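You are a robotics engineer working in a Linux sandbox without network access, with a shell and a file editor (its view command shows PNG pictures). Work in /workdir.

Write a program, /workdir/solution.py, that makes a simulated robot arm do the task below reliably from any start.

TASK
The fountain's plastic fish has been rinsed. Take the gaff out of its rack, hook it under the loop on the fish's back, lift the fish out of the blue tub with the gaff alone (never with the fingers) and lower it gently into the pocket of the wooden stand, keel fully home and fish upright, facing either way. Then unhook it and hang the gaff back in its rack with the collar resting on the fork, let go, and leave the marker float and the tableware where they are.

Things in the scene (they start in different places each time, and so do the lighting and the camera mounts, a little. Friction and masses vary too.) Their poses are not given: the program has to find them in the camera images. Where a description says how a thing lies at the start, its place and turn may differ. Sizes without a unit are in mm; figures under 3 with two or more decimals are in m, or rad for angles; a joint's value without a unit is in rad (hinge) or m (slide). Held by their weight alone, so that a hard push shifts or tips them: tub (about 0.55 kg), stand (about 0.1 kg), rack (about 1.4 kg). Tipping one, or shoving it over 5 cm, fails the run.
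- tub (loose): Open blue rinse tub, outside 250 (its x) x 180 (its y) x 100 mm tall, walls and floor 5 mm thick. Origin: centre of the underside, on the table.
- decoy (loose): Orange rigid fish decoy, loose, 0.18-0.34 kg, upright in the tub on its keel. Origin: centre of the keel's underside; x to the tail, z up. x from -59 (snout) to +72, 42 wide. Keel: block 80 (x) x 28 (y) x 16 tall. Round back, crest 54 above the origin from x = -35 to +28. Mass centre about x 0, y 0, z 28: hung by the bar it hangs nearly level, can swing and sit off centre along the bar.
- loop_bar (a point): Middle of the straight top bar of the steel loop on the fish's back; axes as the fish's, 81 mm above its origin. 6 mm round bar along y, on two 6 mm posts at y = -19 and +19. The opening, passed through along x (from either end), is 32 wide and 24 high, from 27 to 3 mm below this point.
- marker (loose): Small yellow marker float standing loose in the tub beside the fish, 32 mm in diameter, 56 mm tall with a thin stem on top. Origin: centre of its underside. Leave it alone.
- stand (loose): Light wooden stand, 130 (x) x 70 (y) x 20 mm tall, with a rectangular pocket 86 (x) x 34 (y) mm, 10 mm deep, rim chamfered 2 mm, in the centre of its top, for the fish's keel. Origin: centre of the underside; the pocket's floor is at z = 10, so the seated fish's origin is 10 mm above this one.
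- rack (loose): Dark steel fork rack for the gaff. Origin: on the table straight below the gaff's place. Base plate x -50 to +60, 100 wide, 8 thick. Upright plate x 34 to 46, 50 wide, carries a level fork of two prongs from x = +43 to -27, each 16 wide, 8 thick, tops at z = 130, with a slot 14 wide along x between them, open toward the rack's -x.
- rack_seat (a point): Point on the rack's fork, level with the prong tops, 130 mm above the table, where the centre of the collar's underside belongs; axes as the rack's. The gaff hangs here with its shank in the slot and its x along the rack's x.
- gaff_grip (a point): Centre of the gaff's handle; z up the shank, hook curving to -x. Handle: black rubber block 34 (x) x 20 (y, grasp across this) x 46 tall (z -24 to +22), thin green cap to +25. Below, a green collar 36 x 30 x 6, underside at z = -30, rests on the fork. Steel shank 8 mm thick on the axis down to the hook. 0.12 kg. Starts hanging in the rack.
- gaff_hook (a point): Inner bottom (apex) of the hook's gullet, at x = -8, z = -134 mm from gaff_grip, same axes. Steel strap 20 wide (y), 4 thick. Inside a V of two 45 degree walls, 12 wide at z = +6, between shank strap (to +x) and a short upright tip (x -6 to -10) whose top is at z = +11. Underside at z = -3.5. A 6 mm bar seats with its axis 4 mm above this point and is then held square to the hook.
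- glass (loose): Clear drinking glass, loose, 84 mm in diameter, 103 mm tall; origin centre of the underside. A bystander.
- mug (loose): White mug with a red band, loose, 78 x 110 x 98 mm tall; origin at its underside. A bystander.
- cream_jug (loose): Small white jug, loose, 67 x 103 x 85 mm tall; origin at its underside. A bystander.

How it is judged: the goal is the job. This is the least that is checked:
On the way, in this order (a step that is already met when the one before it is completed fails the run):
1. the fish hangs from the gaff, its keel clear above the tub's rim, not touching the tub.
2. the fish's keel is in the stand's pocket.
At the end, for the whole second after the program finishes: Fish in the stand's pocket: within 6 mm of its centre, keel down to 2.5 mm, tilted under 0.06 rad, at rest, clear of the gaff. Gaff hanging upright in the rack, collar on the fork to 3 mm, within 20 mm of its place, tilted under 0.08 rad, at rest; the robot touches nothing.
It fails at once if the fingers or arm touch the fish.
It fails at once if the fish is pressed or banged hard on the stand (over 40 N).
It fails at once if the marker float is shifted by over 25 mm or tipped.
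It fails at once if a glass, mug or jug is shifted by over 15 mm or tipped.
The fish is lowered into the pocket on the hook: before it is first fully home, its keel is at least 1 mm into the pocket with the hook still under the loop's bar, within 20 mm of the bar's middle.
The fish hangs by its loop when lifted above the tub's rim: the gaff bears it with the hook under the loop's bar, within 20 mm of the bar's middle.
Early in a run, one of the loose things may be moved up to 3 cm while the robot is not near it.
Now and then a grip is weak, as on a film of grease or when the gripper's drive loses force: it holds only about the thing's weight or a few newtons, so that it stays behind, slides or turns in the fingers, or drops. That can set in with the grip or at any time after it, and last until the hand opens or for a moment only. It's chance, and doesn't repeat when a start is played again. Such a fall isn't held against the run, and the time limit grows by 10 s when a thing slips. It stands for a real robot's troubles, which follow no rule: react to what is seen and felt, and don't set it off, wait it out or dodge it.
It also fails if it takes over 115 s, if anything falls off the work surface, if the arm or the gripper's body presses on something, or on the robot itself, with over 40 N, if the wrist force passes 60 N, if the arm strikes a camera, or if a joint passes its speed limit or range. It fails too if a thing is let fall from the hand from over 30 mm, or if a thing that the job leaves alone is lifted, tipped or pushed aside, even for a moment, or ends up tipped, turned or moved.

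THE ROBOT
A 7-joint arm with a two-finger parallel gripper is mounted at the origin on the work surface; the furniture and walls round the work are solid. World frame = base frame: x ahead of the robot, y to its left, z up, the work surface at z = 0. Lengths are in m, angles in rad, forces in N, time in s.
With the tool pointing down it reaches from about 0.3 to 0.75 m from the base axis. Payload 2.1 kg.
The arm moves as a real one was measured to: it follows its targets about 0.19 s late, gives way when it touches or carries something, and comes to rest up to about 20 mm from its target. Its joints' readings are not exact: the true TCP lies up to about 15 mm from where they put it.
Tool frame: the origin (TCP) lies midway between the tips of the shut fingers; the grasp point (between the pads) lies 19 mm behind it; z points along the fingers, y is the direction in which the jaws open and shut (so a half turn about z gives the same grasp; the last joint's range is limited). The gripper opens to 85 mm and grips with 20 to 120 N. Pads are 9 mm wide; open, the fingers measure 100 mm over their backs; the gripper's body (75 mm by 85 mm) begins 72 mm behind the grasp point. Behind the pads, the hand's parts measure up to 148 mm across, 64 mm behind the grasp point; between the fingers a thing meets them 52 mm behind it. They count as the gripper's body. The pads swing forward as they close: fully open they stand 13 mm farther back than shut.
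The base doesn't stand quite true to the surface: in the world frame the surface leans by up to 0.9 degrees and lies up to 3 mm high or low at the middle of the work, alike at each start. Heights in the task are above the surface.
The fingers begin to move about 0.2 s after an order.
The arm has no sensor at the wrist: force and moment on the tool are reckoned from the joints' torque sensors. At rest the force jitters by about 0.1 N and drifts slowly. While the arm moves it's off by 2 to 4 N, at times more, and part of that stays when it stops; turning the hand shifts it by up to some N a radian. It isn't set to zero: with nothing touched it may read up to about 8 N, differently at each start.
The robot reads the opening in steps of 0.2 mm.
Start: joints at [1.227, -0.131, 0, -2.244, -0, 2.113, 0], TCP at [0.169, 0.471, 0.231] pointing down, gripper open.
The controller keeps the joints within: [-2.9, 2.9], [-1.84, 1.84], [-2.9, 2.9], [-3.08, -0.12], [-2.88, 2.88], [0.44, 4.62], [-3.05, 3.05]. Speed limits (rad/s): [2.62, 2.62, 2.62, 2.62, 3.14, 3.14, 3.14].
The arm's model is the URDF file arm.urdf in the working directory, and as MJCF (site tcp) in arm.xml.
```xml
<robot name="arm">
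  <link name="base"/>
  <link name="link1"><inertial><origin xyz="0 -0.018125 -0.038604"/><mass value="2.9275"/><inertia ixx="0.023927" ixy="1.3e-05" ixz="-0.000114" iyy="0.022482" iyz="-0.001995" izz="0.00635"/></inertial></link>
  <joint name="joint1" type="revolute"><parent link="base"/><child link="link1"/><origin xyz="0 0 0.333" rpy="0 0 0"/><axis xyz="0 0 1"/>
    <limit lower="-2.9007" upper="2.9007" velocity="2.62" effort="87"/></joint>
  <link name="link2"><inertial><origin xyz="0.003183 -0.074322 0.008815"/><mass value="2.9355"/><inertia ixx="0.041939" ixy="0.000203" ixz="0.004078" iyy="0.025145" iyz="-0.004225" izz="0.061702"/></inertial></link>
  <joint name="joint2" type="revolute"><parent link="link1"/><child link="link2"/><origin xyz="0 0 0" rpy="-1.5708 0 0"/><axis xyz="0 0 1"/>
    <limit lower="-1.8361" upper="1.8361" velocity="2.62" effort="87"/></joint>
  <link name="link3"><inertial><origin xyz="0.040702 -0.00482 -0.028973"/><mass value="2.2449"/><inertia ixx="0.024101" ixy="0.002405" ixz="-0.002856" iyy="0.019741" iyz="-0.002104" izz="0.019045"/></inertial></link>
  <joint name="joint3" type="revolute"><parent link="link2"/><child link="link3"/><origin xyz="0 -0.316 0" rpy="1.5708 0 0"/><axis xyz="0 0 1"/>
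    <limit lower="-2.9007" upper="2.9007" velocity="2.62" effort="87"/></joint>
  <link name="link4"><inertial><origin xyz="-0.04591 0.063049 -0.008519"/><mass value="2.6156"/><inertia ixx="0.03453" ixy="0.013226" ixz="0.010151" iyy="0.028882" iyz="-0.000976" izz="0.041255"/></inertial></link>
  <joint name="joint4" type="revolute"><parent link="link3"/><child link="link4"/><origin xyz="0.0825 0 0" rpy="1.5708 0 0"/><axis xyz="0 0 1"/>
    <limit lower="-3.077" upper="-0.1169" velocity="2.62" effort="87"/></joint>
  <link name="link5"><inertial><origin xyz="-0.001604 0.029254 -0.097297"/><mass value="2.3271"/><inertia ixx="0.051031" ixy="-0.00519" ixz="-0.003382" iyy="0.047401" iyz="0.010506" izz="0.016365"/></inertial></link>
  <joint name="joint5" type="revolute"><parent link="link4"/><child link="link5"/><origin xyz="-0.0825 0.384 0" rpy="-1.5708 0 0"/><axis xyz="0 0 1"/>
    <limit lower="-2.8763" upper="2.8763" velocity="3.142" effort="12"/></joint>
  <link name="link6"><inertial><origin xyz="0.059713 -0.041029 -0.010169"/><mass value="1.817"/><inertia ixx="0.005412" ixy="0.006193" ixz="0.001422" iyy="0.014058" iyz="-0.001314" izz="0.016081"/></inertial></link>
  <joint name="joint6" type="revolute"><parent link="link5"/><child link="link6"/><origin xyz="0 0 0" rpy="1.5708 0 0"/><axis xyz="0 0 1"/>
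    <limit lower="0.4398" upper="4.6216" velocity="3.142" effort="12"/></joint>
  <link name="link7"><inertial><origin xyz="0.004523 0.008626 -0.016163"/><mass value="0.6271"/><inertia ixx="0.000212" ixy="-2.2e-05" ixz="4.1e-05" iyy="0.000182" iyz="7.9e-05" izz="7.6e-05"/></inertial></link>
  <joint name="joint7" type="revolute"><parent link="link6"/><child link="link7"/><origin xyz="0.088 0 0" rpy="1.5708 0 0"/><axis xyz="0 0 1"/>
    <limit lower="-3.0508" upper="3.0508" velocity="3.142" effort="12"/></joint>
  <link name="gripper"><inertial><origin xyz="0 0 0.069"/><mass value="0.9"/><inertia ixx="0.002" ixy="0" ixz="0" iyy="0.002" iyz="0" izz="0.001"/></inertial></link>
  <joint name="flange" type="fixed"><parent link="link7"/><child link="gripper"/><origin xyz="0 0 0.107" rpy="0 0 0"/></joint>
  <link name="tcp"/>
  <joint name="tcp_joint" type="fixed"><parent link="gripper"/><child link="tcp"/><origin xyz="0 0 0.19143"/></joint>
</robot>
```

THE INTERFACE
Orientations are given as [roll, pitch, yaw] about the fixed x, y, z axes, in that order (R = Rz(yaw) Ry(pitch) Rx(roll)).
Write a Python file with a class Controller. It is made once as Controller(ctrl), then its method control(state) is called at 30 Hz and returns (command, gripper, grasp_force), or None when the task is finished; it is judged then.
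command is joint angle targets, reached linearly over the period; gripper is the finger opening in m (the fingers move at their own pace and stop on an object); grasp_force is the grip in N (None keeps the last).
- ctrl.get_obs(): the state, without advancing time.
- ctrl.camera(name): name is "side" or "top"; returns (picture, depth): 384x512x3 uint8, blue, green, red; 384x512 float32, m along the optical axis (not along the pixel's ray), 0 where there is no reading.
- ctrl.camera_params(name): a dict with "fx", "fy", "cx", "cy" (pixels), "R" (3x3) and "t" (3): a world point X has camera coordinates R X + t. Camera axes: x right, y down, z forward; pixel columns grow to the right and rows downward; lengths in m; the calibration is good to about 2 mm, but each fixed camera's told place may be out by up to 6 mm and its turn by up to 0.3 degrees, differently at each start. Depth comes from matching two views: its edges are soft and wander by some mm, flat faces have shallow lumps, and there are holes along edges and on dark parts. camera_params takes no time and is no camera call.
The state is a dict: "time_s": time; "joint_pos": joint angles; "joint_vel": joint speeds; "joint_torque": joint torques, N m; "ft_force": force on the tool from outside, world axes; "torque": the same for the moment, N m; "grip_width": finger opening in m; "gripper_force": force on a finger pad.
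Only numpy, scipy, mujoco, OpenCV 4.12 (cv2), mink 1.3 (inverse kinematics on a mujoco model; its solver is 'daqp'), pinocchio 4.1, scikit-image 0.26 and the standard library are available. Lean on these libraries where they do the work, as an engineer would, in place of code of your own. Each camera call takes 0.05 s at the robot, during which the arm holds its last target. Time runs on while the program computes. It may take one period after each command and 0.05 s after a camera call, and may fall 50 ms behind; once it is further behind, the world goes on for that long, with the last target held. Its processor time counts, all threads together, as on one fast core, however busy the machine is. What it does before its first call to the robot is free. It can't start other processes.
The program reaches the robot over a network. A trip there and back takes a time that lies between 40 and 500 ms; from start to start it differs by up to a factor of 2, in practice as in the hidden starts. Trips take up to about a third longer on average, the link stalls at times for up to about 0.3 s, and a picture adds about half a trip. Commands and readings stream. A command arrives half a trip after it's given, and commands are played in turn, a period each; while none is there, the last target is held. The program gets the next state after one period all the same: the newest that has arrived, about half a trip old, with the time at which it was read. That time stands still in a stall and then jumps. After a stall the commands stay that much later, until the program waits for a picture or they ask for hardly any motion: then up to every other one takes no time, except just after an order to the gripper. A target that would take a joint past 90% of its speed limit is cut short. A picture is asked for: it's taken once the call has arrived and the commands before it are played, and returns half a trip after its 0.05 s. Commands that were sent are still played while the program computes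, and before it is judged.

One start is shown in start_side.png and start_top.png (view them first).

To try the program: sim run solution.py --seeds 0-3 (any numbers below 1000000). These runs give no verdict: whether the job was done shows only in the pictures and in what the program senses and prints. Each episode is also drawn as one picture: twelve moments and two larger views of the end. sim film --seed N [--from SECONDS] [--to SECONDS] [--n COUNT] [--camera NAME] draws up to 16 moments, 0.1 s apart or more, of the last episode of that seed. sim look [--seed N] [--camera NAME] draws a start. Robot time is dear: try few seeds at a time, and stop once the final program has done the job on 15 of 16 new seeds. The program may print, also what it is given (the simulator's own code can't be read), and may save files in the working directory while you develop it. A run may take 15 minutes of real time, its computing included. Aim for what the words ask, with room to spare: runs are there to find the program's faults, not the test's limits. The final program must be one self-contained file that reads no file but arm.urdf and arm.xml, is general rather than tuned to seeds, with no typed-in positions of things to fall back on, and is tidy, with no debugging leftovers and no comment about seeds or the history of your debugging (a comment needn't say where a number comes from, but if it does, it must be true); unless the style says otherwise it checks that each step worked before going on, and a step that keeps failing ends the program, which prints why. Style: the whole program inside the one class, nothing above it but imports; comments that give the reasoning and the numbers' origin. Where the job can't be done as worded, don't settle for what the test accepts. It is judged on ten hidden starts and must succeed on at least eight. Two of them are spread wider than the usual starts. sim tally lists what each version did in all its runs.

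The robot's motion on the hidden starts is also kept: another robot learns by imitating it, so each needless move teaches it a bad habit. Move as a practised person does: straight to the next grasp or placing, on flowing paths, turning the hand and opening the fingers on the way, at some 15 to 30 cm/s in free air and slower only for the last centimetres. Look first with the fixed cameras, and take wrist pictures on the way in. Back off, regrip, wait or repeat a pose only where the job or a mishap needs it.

View /workdir/start_side.png

View /workdir/start_top.png

```bash
cd /workdir; ls -la; cat arm.xml; sim --help; sim run --help; sim film --help; sim look --help; nproc; python -V
```

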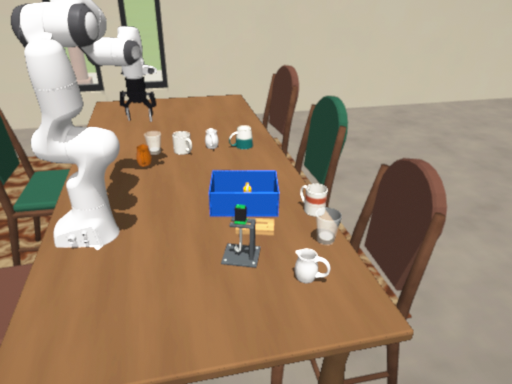

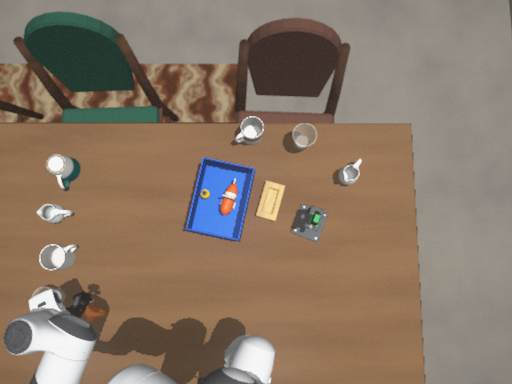

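```text
total 504
drwxr-xr-x  3 agent agent   4096 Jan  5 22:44 .
drwxr-xr-x 23 root  root    4096 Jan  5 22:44 ..
-rw-r--r--  1 agent agent   3549 Jan  1  1970 arm.urdf
-rw-r--r--  1 agent agent   2519 Jan  1  1970 arm.xml
drwxr-xr-x  2 agent agent   4096 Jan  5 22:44 pics
-rw-r--r--  1 agent agent 206390 Jan  1  1970 start_side.png
-rw-r--r--  1 agent agent 284034 Jan  1  1970 start_top.png
<mujoco model="arm">
  <compiler angle="radian" eulerseq="XYZ"/>
  <worldbody>
    <body name="link1" pos="0 0 0.333" euler="0 0 0">
      <joint name="joint1" axis="0 0 1" range="-2.9007 2.9007" armature="0.161"/>
      <inertial pos="0 -0.018125 -0.038604" mass="2.9275" fullinertia="0.023927 0.022482 0.00635 1.3e-05 -0.000114 -0.001995"/>
      <body name="link2" pos="0 0 0" euler="-1.5708 0 0">
        <joint name="joint2" axis="0 0 1" range="-1.8361 1.8361" armature="0.236"/>
        <inertial pos="0.003183 -0.074322 0.008815" mass="2.9355" fullinertia="0.041939 0.025145 0.061702 0.000203 0.004078 -0.004225"/>
        <body name="link3" pos="0 -0.316 0" euler="1.5708 0 0">
          <joint name="joint3" axis="0 0 1" range="-2.9007 2.9007" armature="0.154"/>
          <inertial pos="0.040702 -0.00482 -0.028973" mass="2.2449" fullinertia="0.024101 0.019741 0.019045 0.002405 -0.002856 -0.002104"/>
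          <body name="link4" pos="0.0825 0 0" euler="1.5708 0 0">
            <joint name="joint4" axis="0 0 1" range="-3.077 -0.1169" armature="0.104"/>
            <inertial pos="-0.04591 0.063049 -0.008519" mass="2.6156" fullinertia="0.03453 0.028882 0.041255 0.013226 0.010151 -0.000976"/>
            <body name="link5" pos="-0.0825 0.384 0" euler="-1.5708 0 0">
              <joint name="joint5" axis="0 0 1" range="-2.8763 2.8763" armature="0.0567"/>
              <inertial pos="-0.001604 0.029254 -0.097297" mass="2.3271" fullinertia="0.051031 0.047401 0.016365 -0.00519 -0.003382 0.010506"/>
              <body name="link6" pos="0 0 0" euler="1.5708 0 0">
                <joint name="joint6" axis="0 0 1" range="0.4398 4.6216" armature="0.0485"/>
                <inertial pos="0.059713 -0.041029 -0.010169" mass="1.817" fullinertia="0.005412 0.014058 0.016081 0.006193 0.001422 -0.001314"/>
                <body name="link7" pos="0.088 0 0" euler="1.5708 0 0">
                  <joint name="joint7" axis="0 0 1" range="-3.0508 3.0508" armature="0.033"/>
                  <inertial pos="0.004523 0.008626 -0.016163" mass="0.6271" fullinertia="0.000212 0.000182 7.6e-05 -2.2e-05 4.1e-05 7.9e-05"/>
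                  <body name="gripper" pos="0 0 0.107" euler="0 0 0">
                    <inertial pos="0 0 0.069" mass="0.9" diaginertia="0.002 0.002 0.001"/>
                    <site name="tcp" pos="0 0 0.19143"/>
                  </body>
                </body>
              </body>
            </body>
          </body>
        </body>
      </body>
    </body>
  </worldbody>
</mujoco>usage: sim [-h] {run,look,film,tally} ...

positional arguments:
  {run,look,film,tally}

options:
  -h, --help            show this help message and exit
usage: sim run [-h] [--seeds SEEDS] [--film] program

positional arguments:
  program

options:
  -h, --help     show this help message and exit
  --seeds SEEDS
  --film
usage: sim film [-h] [--seed SEED] [--from START] [--to STOP] [--n N]
                [--camera CAMERA]

options:
  -h, --help       show this help message and exit
  --seed SEED
  --from START
  --to STOP
  --n N
  --camera CAMERA
usage: sim look [-h] [--seed SEED] [--camera CAMERA]

options:
  -h, --help       show this help message and exit
  --seed SEED
  --camera CAMERA
4
Python 3.13.15
```

```bash
cd /workdir; mkdir -p data; cat > cap.py <<'E'
import numpy as np, pickle, time, glob
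class Controller:
    def __init__(s, ctrl):
        s.c=ctrl
    def control(s, st):
        d={'st':st}
        for n in ('top','side'):
            d[n+'_p']=s.c.camera_params(n)
            d[n]=[]
            for i in range(2):
                d[n].append(s.c.camera(n)); print(s.c.get_obs()['time_s'])
        tag='%.5f'%d['top_p']['t'][0]
        print(tag, st)
        pickle.dump(d,open('data/cap_%s.pkl'%tag,'wb'))
        return None
E
time sim run cap.py --seeds 0-7; ls data pics
```

```text
seed 0: ran (2.49 s)
  peaks (forces smoothed over 0.04 s; joint_speed as a share of its limit): {'wrist_N': 0.03, 'joint_speed': 0.0}
  printed:
    0.2083
    0.525
    0.8083
    1.1
    -0.01447 {'time_s': 0.0, 'joint_pos': array([ 1.22699308e+00, -1.28222967e-01,  1.31158404e-05, -2.24311197e+00,
           -6.93716829e-08,  2.11269835e+00,  1.29377170e-05]), 'joint_vel': array([-0.00058824, -0.00063856, -0.00063212, -0.00037622,  0.00036302,
            0.00112836,  0.00017463]), 'joint_torque': array([  0.98074851, -28.10956873,   0.88525891,  23.77873201,
             0.94189047,   2.04628443,  -0.21538187]), 'ft_force': array([ 1.71812255,  1.96623984, -3.20822768]), 'torque': array([ 0.25643036, -0.43043135, -0.12757296]), 'gripper_force': 0.0, 'grip_width': 0.08544}
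seed 1: ran (2.64 s)
  peaks (forces smoothed over 0.04 s; joint_speed as a share of its limit): {'wrist_N': 0.03, 'joint_speed': 0.0}
  printed:
    0.25
    0.5667
    0.8917
    1.2167
    -0.01998 {'time_s': 0.0, 'joint_pos': array([ 1.22700143e+00, -1.28215313e-01,  1.46852360e-06, -2.24312028e+00,
            2.28990708e-06,  2.11272044e+00, -3.57021098e-06]), 'joint_vel': array([-0.00048942, -0.00038759,  0.00065716,  0.00020839,  0.00044785,
            0.00061541,  0.00036823]), 'joint_torque': array([  0.9512986 , -27.00054068,   0.89779673,  24.4421986 ,
             0.67531899,   2.92182897,  -0.22125482]), 'ft_force': array([-0.07629541, -2.82701763, -0.85298548]), 'torque': array([-0.13333581,  0.03670458, -0.12918192]), 'gripper_force': 0.0, 'grip_width': 0.08544}
seed 2: ran (2.5 s)
  peaks (forces smoothed over 0.04 s; joint_speed as a share of its limit): {'wrist_N': 0.03, 'joint_speed': 0.0}
  printed:
    0.2667
    0.5333
    0.8083
    1.125
    -0.00863 {'time_s': 0.0, 'joint_pos': array([ 1.22701267e+00, -1.28215027e-01,  6.84005864e-06, -2.24311275e+00,
           -6.79664284e-06,  2.11272714e+00,  1.99575898e-06]), 'joint_vel': array([ 0.00050879, -0.00011797,  0.00033251, -0.00086888,  0.00036443,
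            0.0002706 ,  0.00015934]), 'joint_torque': array([  0.38658328, -28.12198815,   0.34684887,  24.69237844,
             0.48260329,   2.68226653,  -0.12298788]), 'ft_force': array([-0.14040383, -0.29410932, -3.00671174]), 'torque': array([ 0.1062226 ,  0.20937428, -0.02708314]), 'gripper_force': 0.0, 'grip_width': 0.08544}
seed 3: ran (2.45 s)
  peaks (forces smoothed over 0.04 s; joint_speed as a share of its limit): {'wrist_N': 0.03, 'joint_speed': 0.0}
  printed:
    0.2083
    0.4583
    0.7583
    1.075
    -0.01916 {'time_s': 0.0, 'joint_pos': array([ 1.22700457e+00, -1.28216530e-01, -1.50166204e-06, -2.24311370e+00,
            1.35305338e-05,  2.11271604e+00,  4.62931680e-06]), 'joint_vel': array([ 1.56043514e-04,  1.54027164e-05, -2.05822126e-04, -7.11536639e-04,
            3.70284866e-05, -3.08712392e-04,  7.12142762e-05]), 'joint_torque': array([  0.88254478, -25.9693256 ,   0.80753066,  22.28702618,
             0.78225279,   2.07520722,  -0.11726173]), 'ft_force': array([1.21767728, 0.62713063, 1.34820406]), 'torque': array([ 0.08462171, -0.10913812, -0.032646  ]), 'gripper_force': 0.0, 'grip_width': 0.08544}
seed 4: ran (2.43 s)
  peaks (forces smoothed over 0.04 s; joint_speed as a share of its limit): {'wrist_N': 0.03, 'joint_speed': 0.0}
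  printed:
    0.2167
    0.5417
    0.7917
    1.0667
    -0.01733 {'time_s': 0.0, 'joint_pos': array([ 1.22700340e+00, -1.28214962e-01,  4.48165489e-06, -2.24310700e+00,
            4.03208734e-06,  2.11271547e+00, -1.34945454e-05]), 'joint_vel': array([-1.07853523e-04, -6.58776122e-04, -3.82702724e-04, -2.16844084e-04,
            2.96206822e-04, -3.29055269e-05,  6.94621500e-05]), 'joint_torque': array([-1.00273124e+00, -2.71750662e+01, -1.03232846e+00,  2.44069314e+01,
           -2.03084813e-02,  2.99623054e+00, -3.31309583e-01]), 'ft_force': array([-3.74729097, -0.88836026, -0.80301709]), 'torque': array([-0.07969912,  0.57224242, -0.22403801]), 'gripper_force': 0.0, 'grip_width': 0.08544}
seed 5: ran (2.87 s)
  peaks (forces smoothed over 0.04 s; joint_speed as a share of its limit): {'wrist_N': 0.03, 'joint_speed': 0.0}
  printed:
    0.4083
    0.7917
    1.1167
    1.4583
    -0.01805 {'time_s': 0.0, 'joint_pos': array([ 1.22700520e+00, -1.28223817e-01,  2.31000838e-06, -2.24312643e+00,
            5.61864326e-06,  2.11270498e+00, -1.60241171e-05]), 'joint_vel': array([-0.00024393, -0.00095771,  0.00013303, -0.00038675,  0.0003349 ,
           -0.00074984, -0.00032234]), 'joint_torque': array([  0.27330516, -27.34595289,   0.17805449,  24.54675541,
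             1.17849609,   3.21614206,   0.32950151]), 'ft_force': array([-0.10581963, -2.11047822, -0.61361512]), 'torque': array([-0.60021026, -0.08947035,  0.41968172]), 'gripper_force': 0.0, 'grip_width': 0.08544}
seed 6: ran (2.81 s)
  peaks (forces smoothed over 0.04 s; joint_speed as a share of its limit): {'wrist_N': 0.03, 'joint_speed': 0.0}
  printed:
    0.2167
    0.5833
    0.9167
    1.4167
    -0.04762 {'time_s': 0.0, 'joint_pos': array([ 1.22699233e+00, -1.28225189e-01,  2.00834652e-06, -2.24311728e+00,
           -9.57220113e-06,  2.11272570e+00, -1.57379170e-06]), 'joint_vel': array([ 1.32079547e-04, -7.11678275e-04, -2.88109874e-04, -1.66859085e-04,
            1.74569639e-04, -7.41920927e-05,  1.33458568e-04]), 'joint_torque': array([ -0.56213926, -26.42631927,  -0.61742994,  22.15835961,
             0.57052243,   1.7396744 ,   0.1178915 ]), 'ft_force': array([-0.47473845,  3.04058858,  0.22801959]), 'torque': array([0.41154875, 0.0489635 , 0.21460594]), 'gripper_force': 0.0, 'grip_width': 0.08544}
seed 7: ran (2.65 s)
  peaks (forces smoothed over 0.04 s; joint_speed as a share of its limit): {'wrist_N': 0.03, 'joint_speed': 0.0}
  printed:
    0.2917
    0.6
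    0.925
    1.2583
    -0.04174 {'time_s': 0.0, 'joint_pos': array([ 1.22699539e+00, -1.28214677e-01,  2.28832715e-07, -2.24312964e+00,
            4.09941391e-06,  2.11270768e+00, -2.01279428e-06]), 'joint_vel': array([ 0.00011812, -0.00029937,  0.0004821 , -0.00076351,  0.00028605,
            0.00036684, -0.0001836 ]), 'joint_torque': array([  1.06997153, -26.68973512,   0.97058719,  23.83392014,
             0.89165774,   2.77260758,  -0.07824849]), 'ft_force': array([ 0.72263479, -2.05595927,  0.06874728]), 'torque': array([-0.23780687, -0.07908542,  0.018839  ]), 'gripper_force': 0.0, 'grip_width': 0.08544}
8 run
data:
cap_-0.00863.pkl
cap_-0.01447.pkl
cap_-0.01733.pkl
cap_-0.01805.pkl
cap_-0.01916.pkl
cap_-0.01998.pkl
cap_-0.04174.pkl
cap_-0.04762.pkl

pics:

real	0m19.637s
user	0m0.038s
sys	0m0.004s
```

```bash
cd /workdir; i=0; for t in -0.01447 -0.01998 -0.00863 -0.01916 -0.01733 -0.01805 -0.04762 -0.04174; do mv data/cap_$t.pkl data/s$i.pkl; i=$((i+1)); done
cat > v.py <<'E'
import pickle,numpy as np,cv2
np.set_printoptions(precision=4,suppress=True)
T=[];S=[]
for i in range(8):
    d=pickle.load(open(f'data/s{i}.pkl','rb'))
    for n in('top','side'):
        p=d[n+'_p']; 
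        print(n,p['fx'],p['fy'],p['cx'],p['cy'],-np.array(p['R']).T@p['t'],np.array(p['R'])[2])
    T.append(d['top'][0][0]);S.append(d['side'][0][0])
cv2.imwrite('pics/t.png',np.vstack([np.hstack(T[:4]),np.hstack(T[4:]),np.hstack(S[:4]),np.hstack(S[4:])]))
E
python v.py; sim look --seed 0; python -c "import matplotlib"
```

View /workdir/pics/t.png

```text
top 436.33395240961323 436.33395240961323 255.02587867330865 193.8866607286374 [0.2993 0.0023 1.5373] [ 0.1682 -0.0098 -0.9857]
side 390.36799293540554 390.36799293540554 251.10146417788835 195.96780892565346 [ 0.2364 -1.1449  0.7514] [ 0.2197  0.8463 -0.4853]
top 436.33395240961323 436.33395240961323 255.02587867330865 193.8866607286374 [ 0.2991 -0.0085  1.5329] [ 0.1461 -0.014  -0.9892]
side 390.36799293540554 390.36799293540554 251.10146417788835 195.96780892565346 [ 0.2537 -1.1397  0.7748] [ 0.2069  0.8321 -0.5145]
top 436.33395240961323 436.33395240961323 255.02587867330865 193.8866607286374 [ 0.285  -0.0157  1.5617] [ 0.1647 -0.0055 -0.9863]
side 390.36799293540554 390.36799293540554 251.10146417788835 195.96780892565346 [ 0.2588 -1.1448  0.77  ] [ 0.2125  0.8508 -0.4805]
top 436.33395240961323 436.33395240961323 255.02587867330865 193.8866607286374 [ 0.3003 -0.0162  1.5568] [ 0.1526 -0.0061 -0.9883]
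side 390.36799293540554 390.36799293540554 251.10146417788835 195.96780892565346 [ 0.2358 -1.1473  0.7664] [ 0.2251  0.8388 -0.4957]
top 436.33395240961323 436.33395240961323 255.02587867330865 193.8866607286374 [ 0.3013 -0.0103  1.5295] [ 0.1697 -0.0165 -0.9854]
side 390.36799293540554 390.36799293540554 251.10146417788835 195.96780892565346 [ 0.2427 -1.1384  0.7752] [ 0.2265  0.8385 -0.4955]
top 436.33395240961323 436.33395240961323 255.02587867330865 193.8866607286374 [ 0.2754 -0.0099  1.5592] [ 0.1749 -0.0121 -0.9845]
side 390.36799293540554 390.36799293540554 251.10146417788835 195.96780892565346 [ 0.2648 -1.15    0.7609] [ 0.1925  0.8533 -0.4846]
top 436.33395240961323 436.33395240961323 255.02587867330865 193.8866607286374 [ 0.2831 -0.0286  1.5604] [ 0.1615 -0.004  -0.9869]
side 390.36799293540554 390.36799293540554 251.10146417788835 195.96780892565346 [ 0.2389 -1.1498  0.7757] [ 0.217   0.8426 -0.4928]
top 436.33395240961323 436.33395240961323 255.02587867330865 193.8866607286374 [0.3005 0.0004 1.5296] [ 0.1534 -0.0328 -0.9876]
side 390.36799293540554 390.36799293540554 251.10146417788835 195.96780892565346 [ 0.2383 -1.164   0.7458] [ 0.2151  0.8546 -0.4727]
picture: /workdir/pics/look_1.png
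Traceback (most recent call last):
  File "<string>", line 1, in <module>
    import matplotlib
ModuleNotFoundError: No module named 'matplotlib'
```

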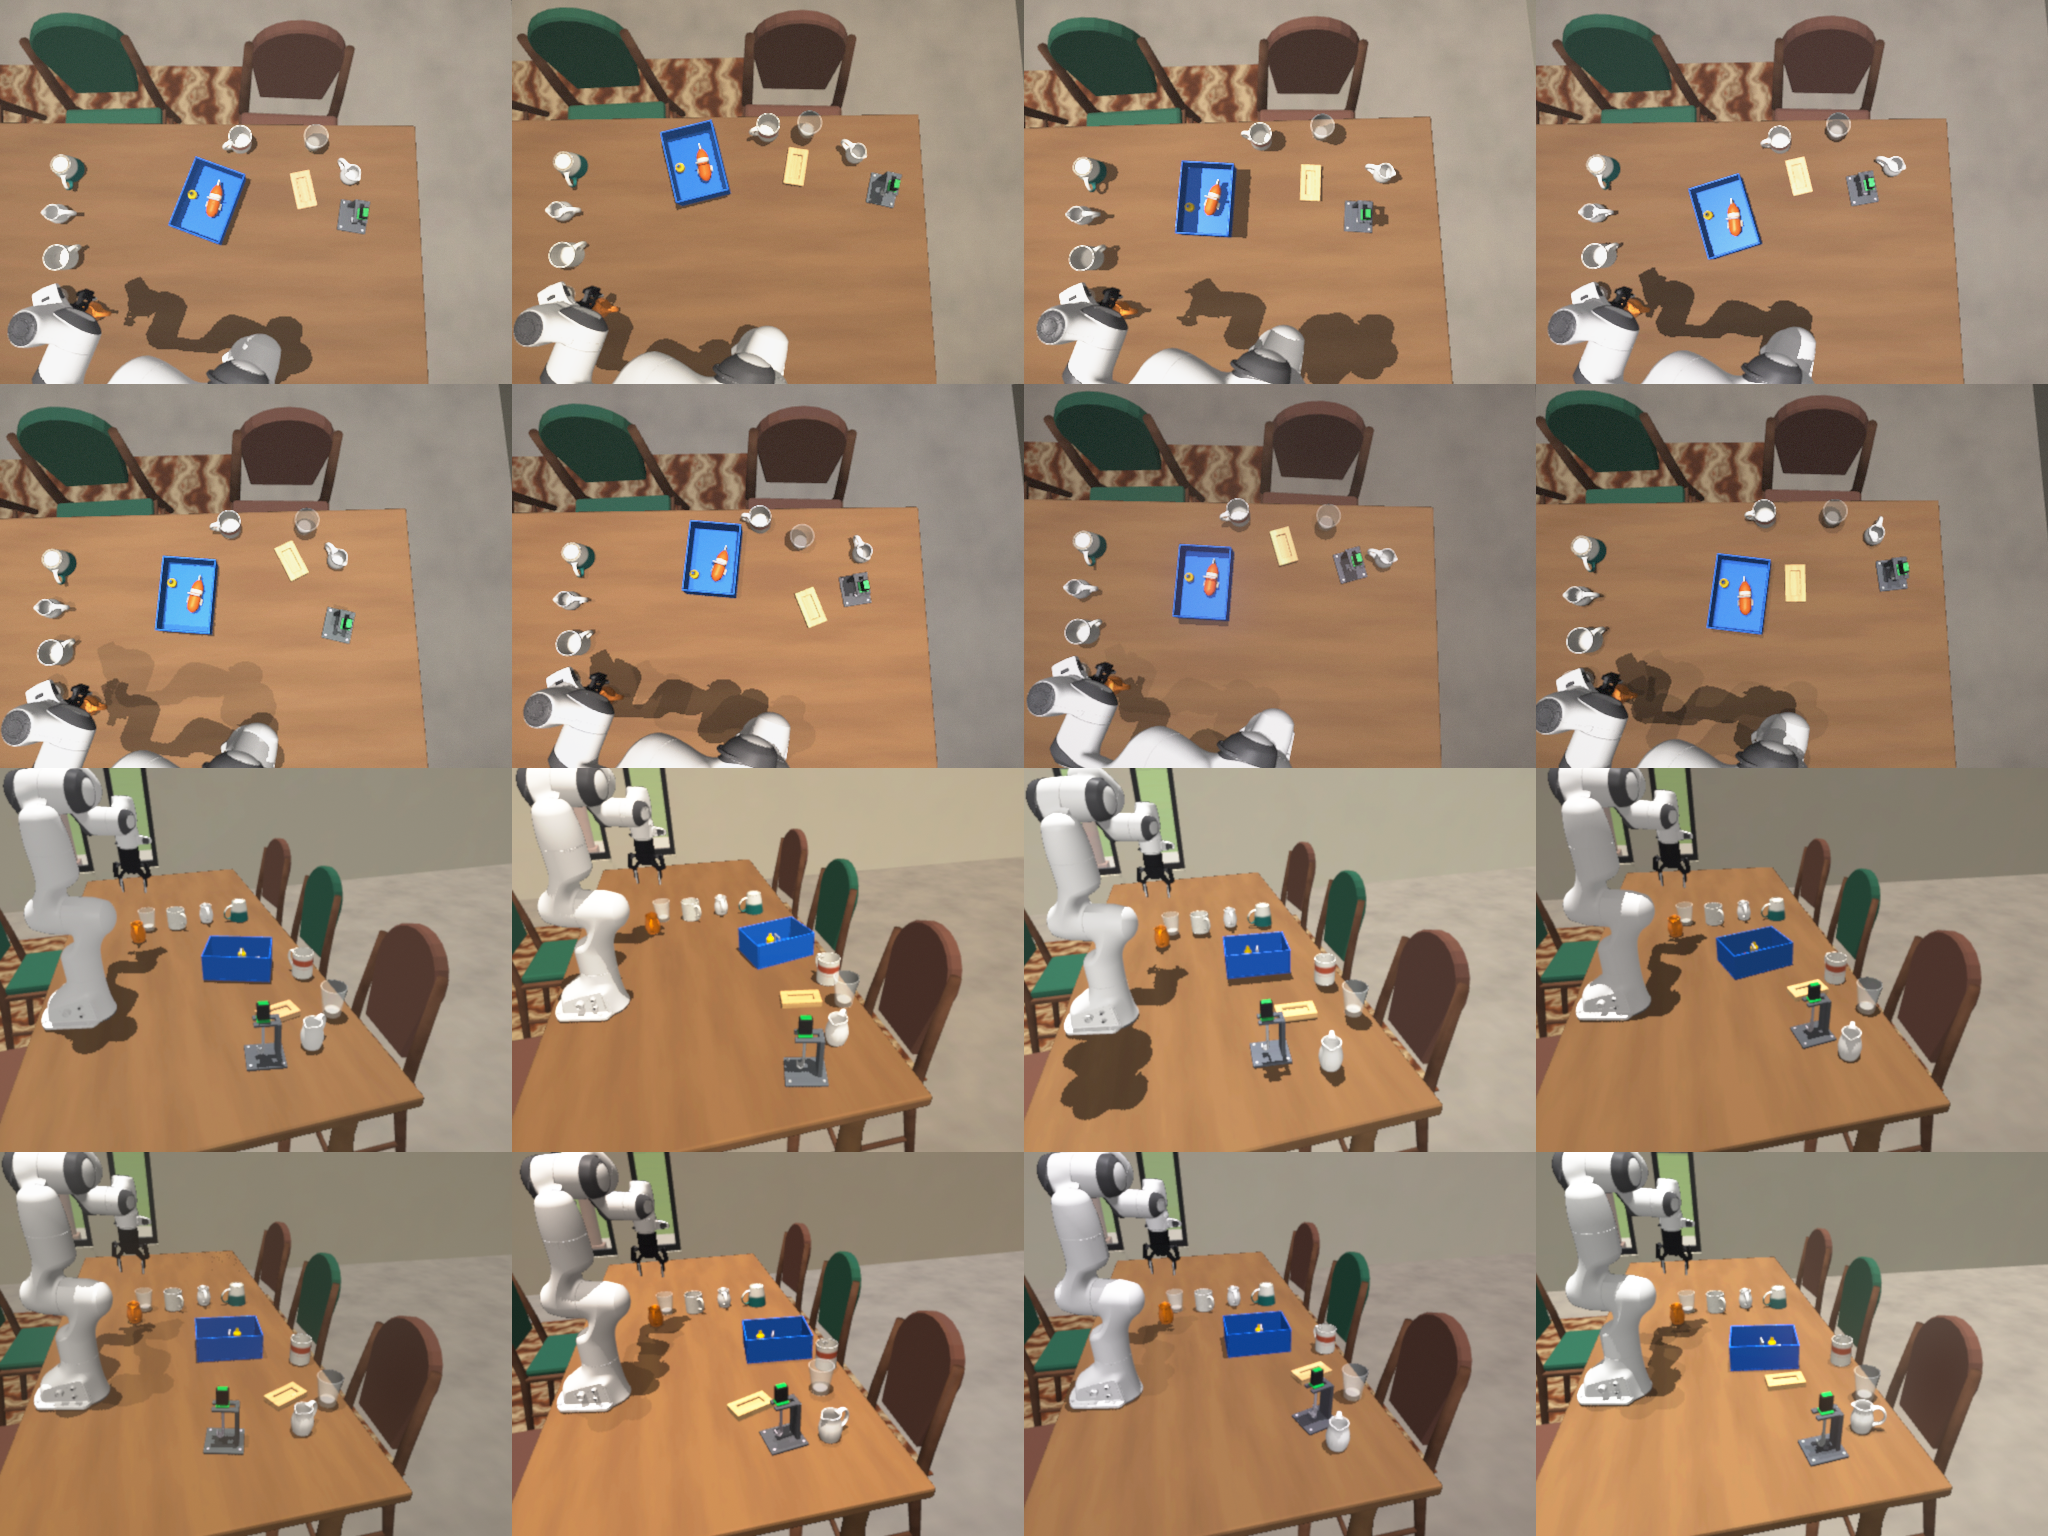

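```bash
cd /workdir; cat > u.py <<'E'
import pickle,numpy as np,cv2
np.set_printoptions(precision=4,suppress=True,linewidth=160)
def load(i): return pickle.load(open(f'data/s{i}.pkl','rb'))
def cloud(dep,p):
    v,u=np.mgrid[:384,:512]
    c=np.stack([(u-p['cx'])/p['fx']*dep,(v-p['cy'])/p['fy']*dep,dep],-1)
    return (c-p['t'])@np.array(p['R'])
def crop(im,c,r,k):
    im=cv2.copyMakeBorder(im,r,r,r,r,0)
    return cv2.resize(im[c[1]:c[1]+2*r,c[0]:c[0]+2*r],None,fx=k,fy=k,interpolation=cv2.INTER_NEAREST)
def hmap(dep,p,hi=.2):
    z=cloud(dep,p)[...,2]
    m=cv2.applyColorMap(np.clip((z+.01)/hi*255,0,255).astype(np.uint8),cv2.COLORMAP_TURBO); m[dep==0]=0
    return m
E
cat > v.py <<'E'
from u import *
d=load(0)
rows=[]
for n,cs in(('top',[(210,200),(303,190),(355,215)]),('side',[(238,190),(282,243),(265,268)])):
    im,dep=d[n][0]
    h=hmap(dep,d[n+'_p'])
    rows.append(np.hstack([crop(im,c,40,7) for c in cs]))
    rows.append(np.hstack([crop(h,c,40,7) for c in cs]))
    print(np.std(im.astype(float)-d[n][1][0]), np.median(abs(dep-d[n][1][1])))
cv2.imwrite('pics/t.png',np.vstack(rows))
E
python v.py
```

View /workdir/pics/t.png

View /workdir/pics/look_1.png

```text
2.18650908376482 0.0043248534
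0.7194678545478085 0.0017142296
```

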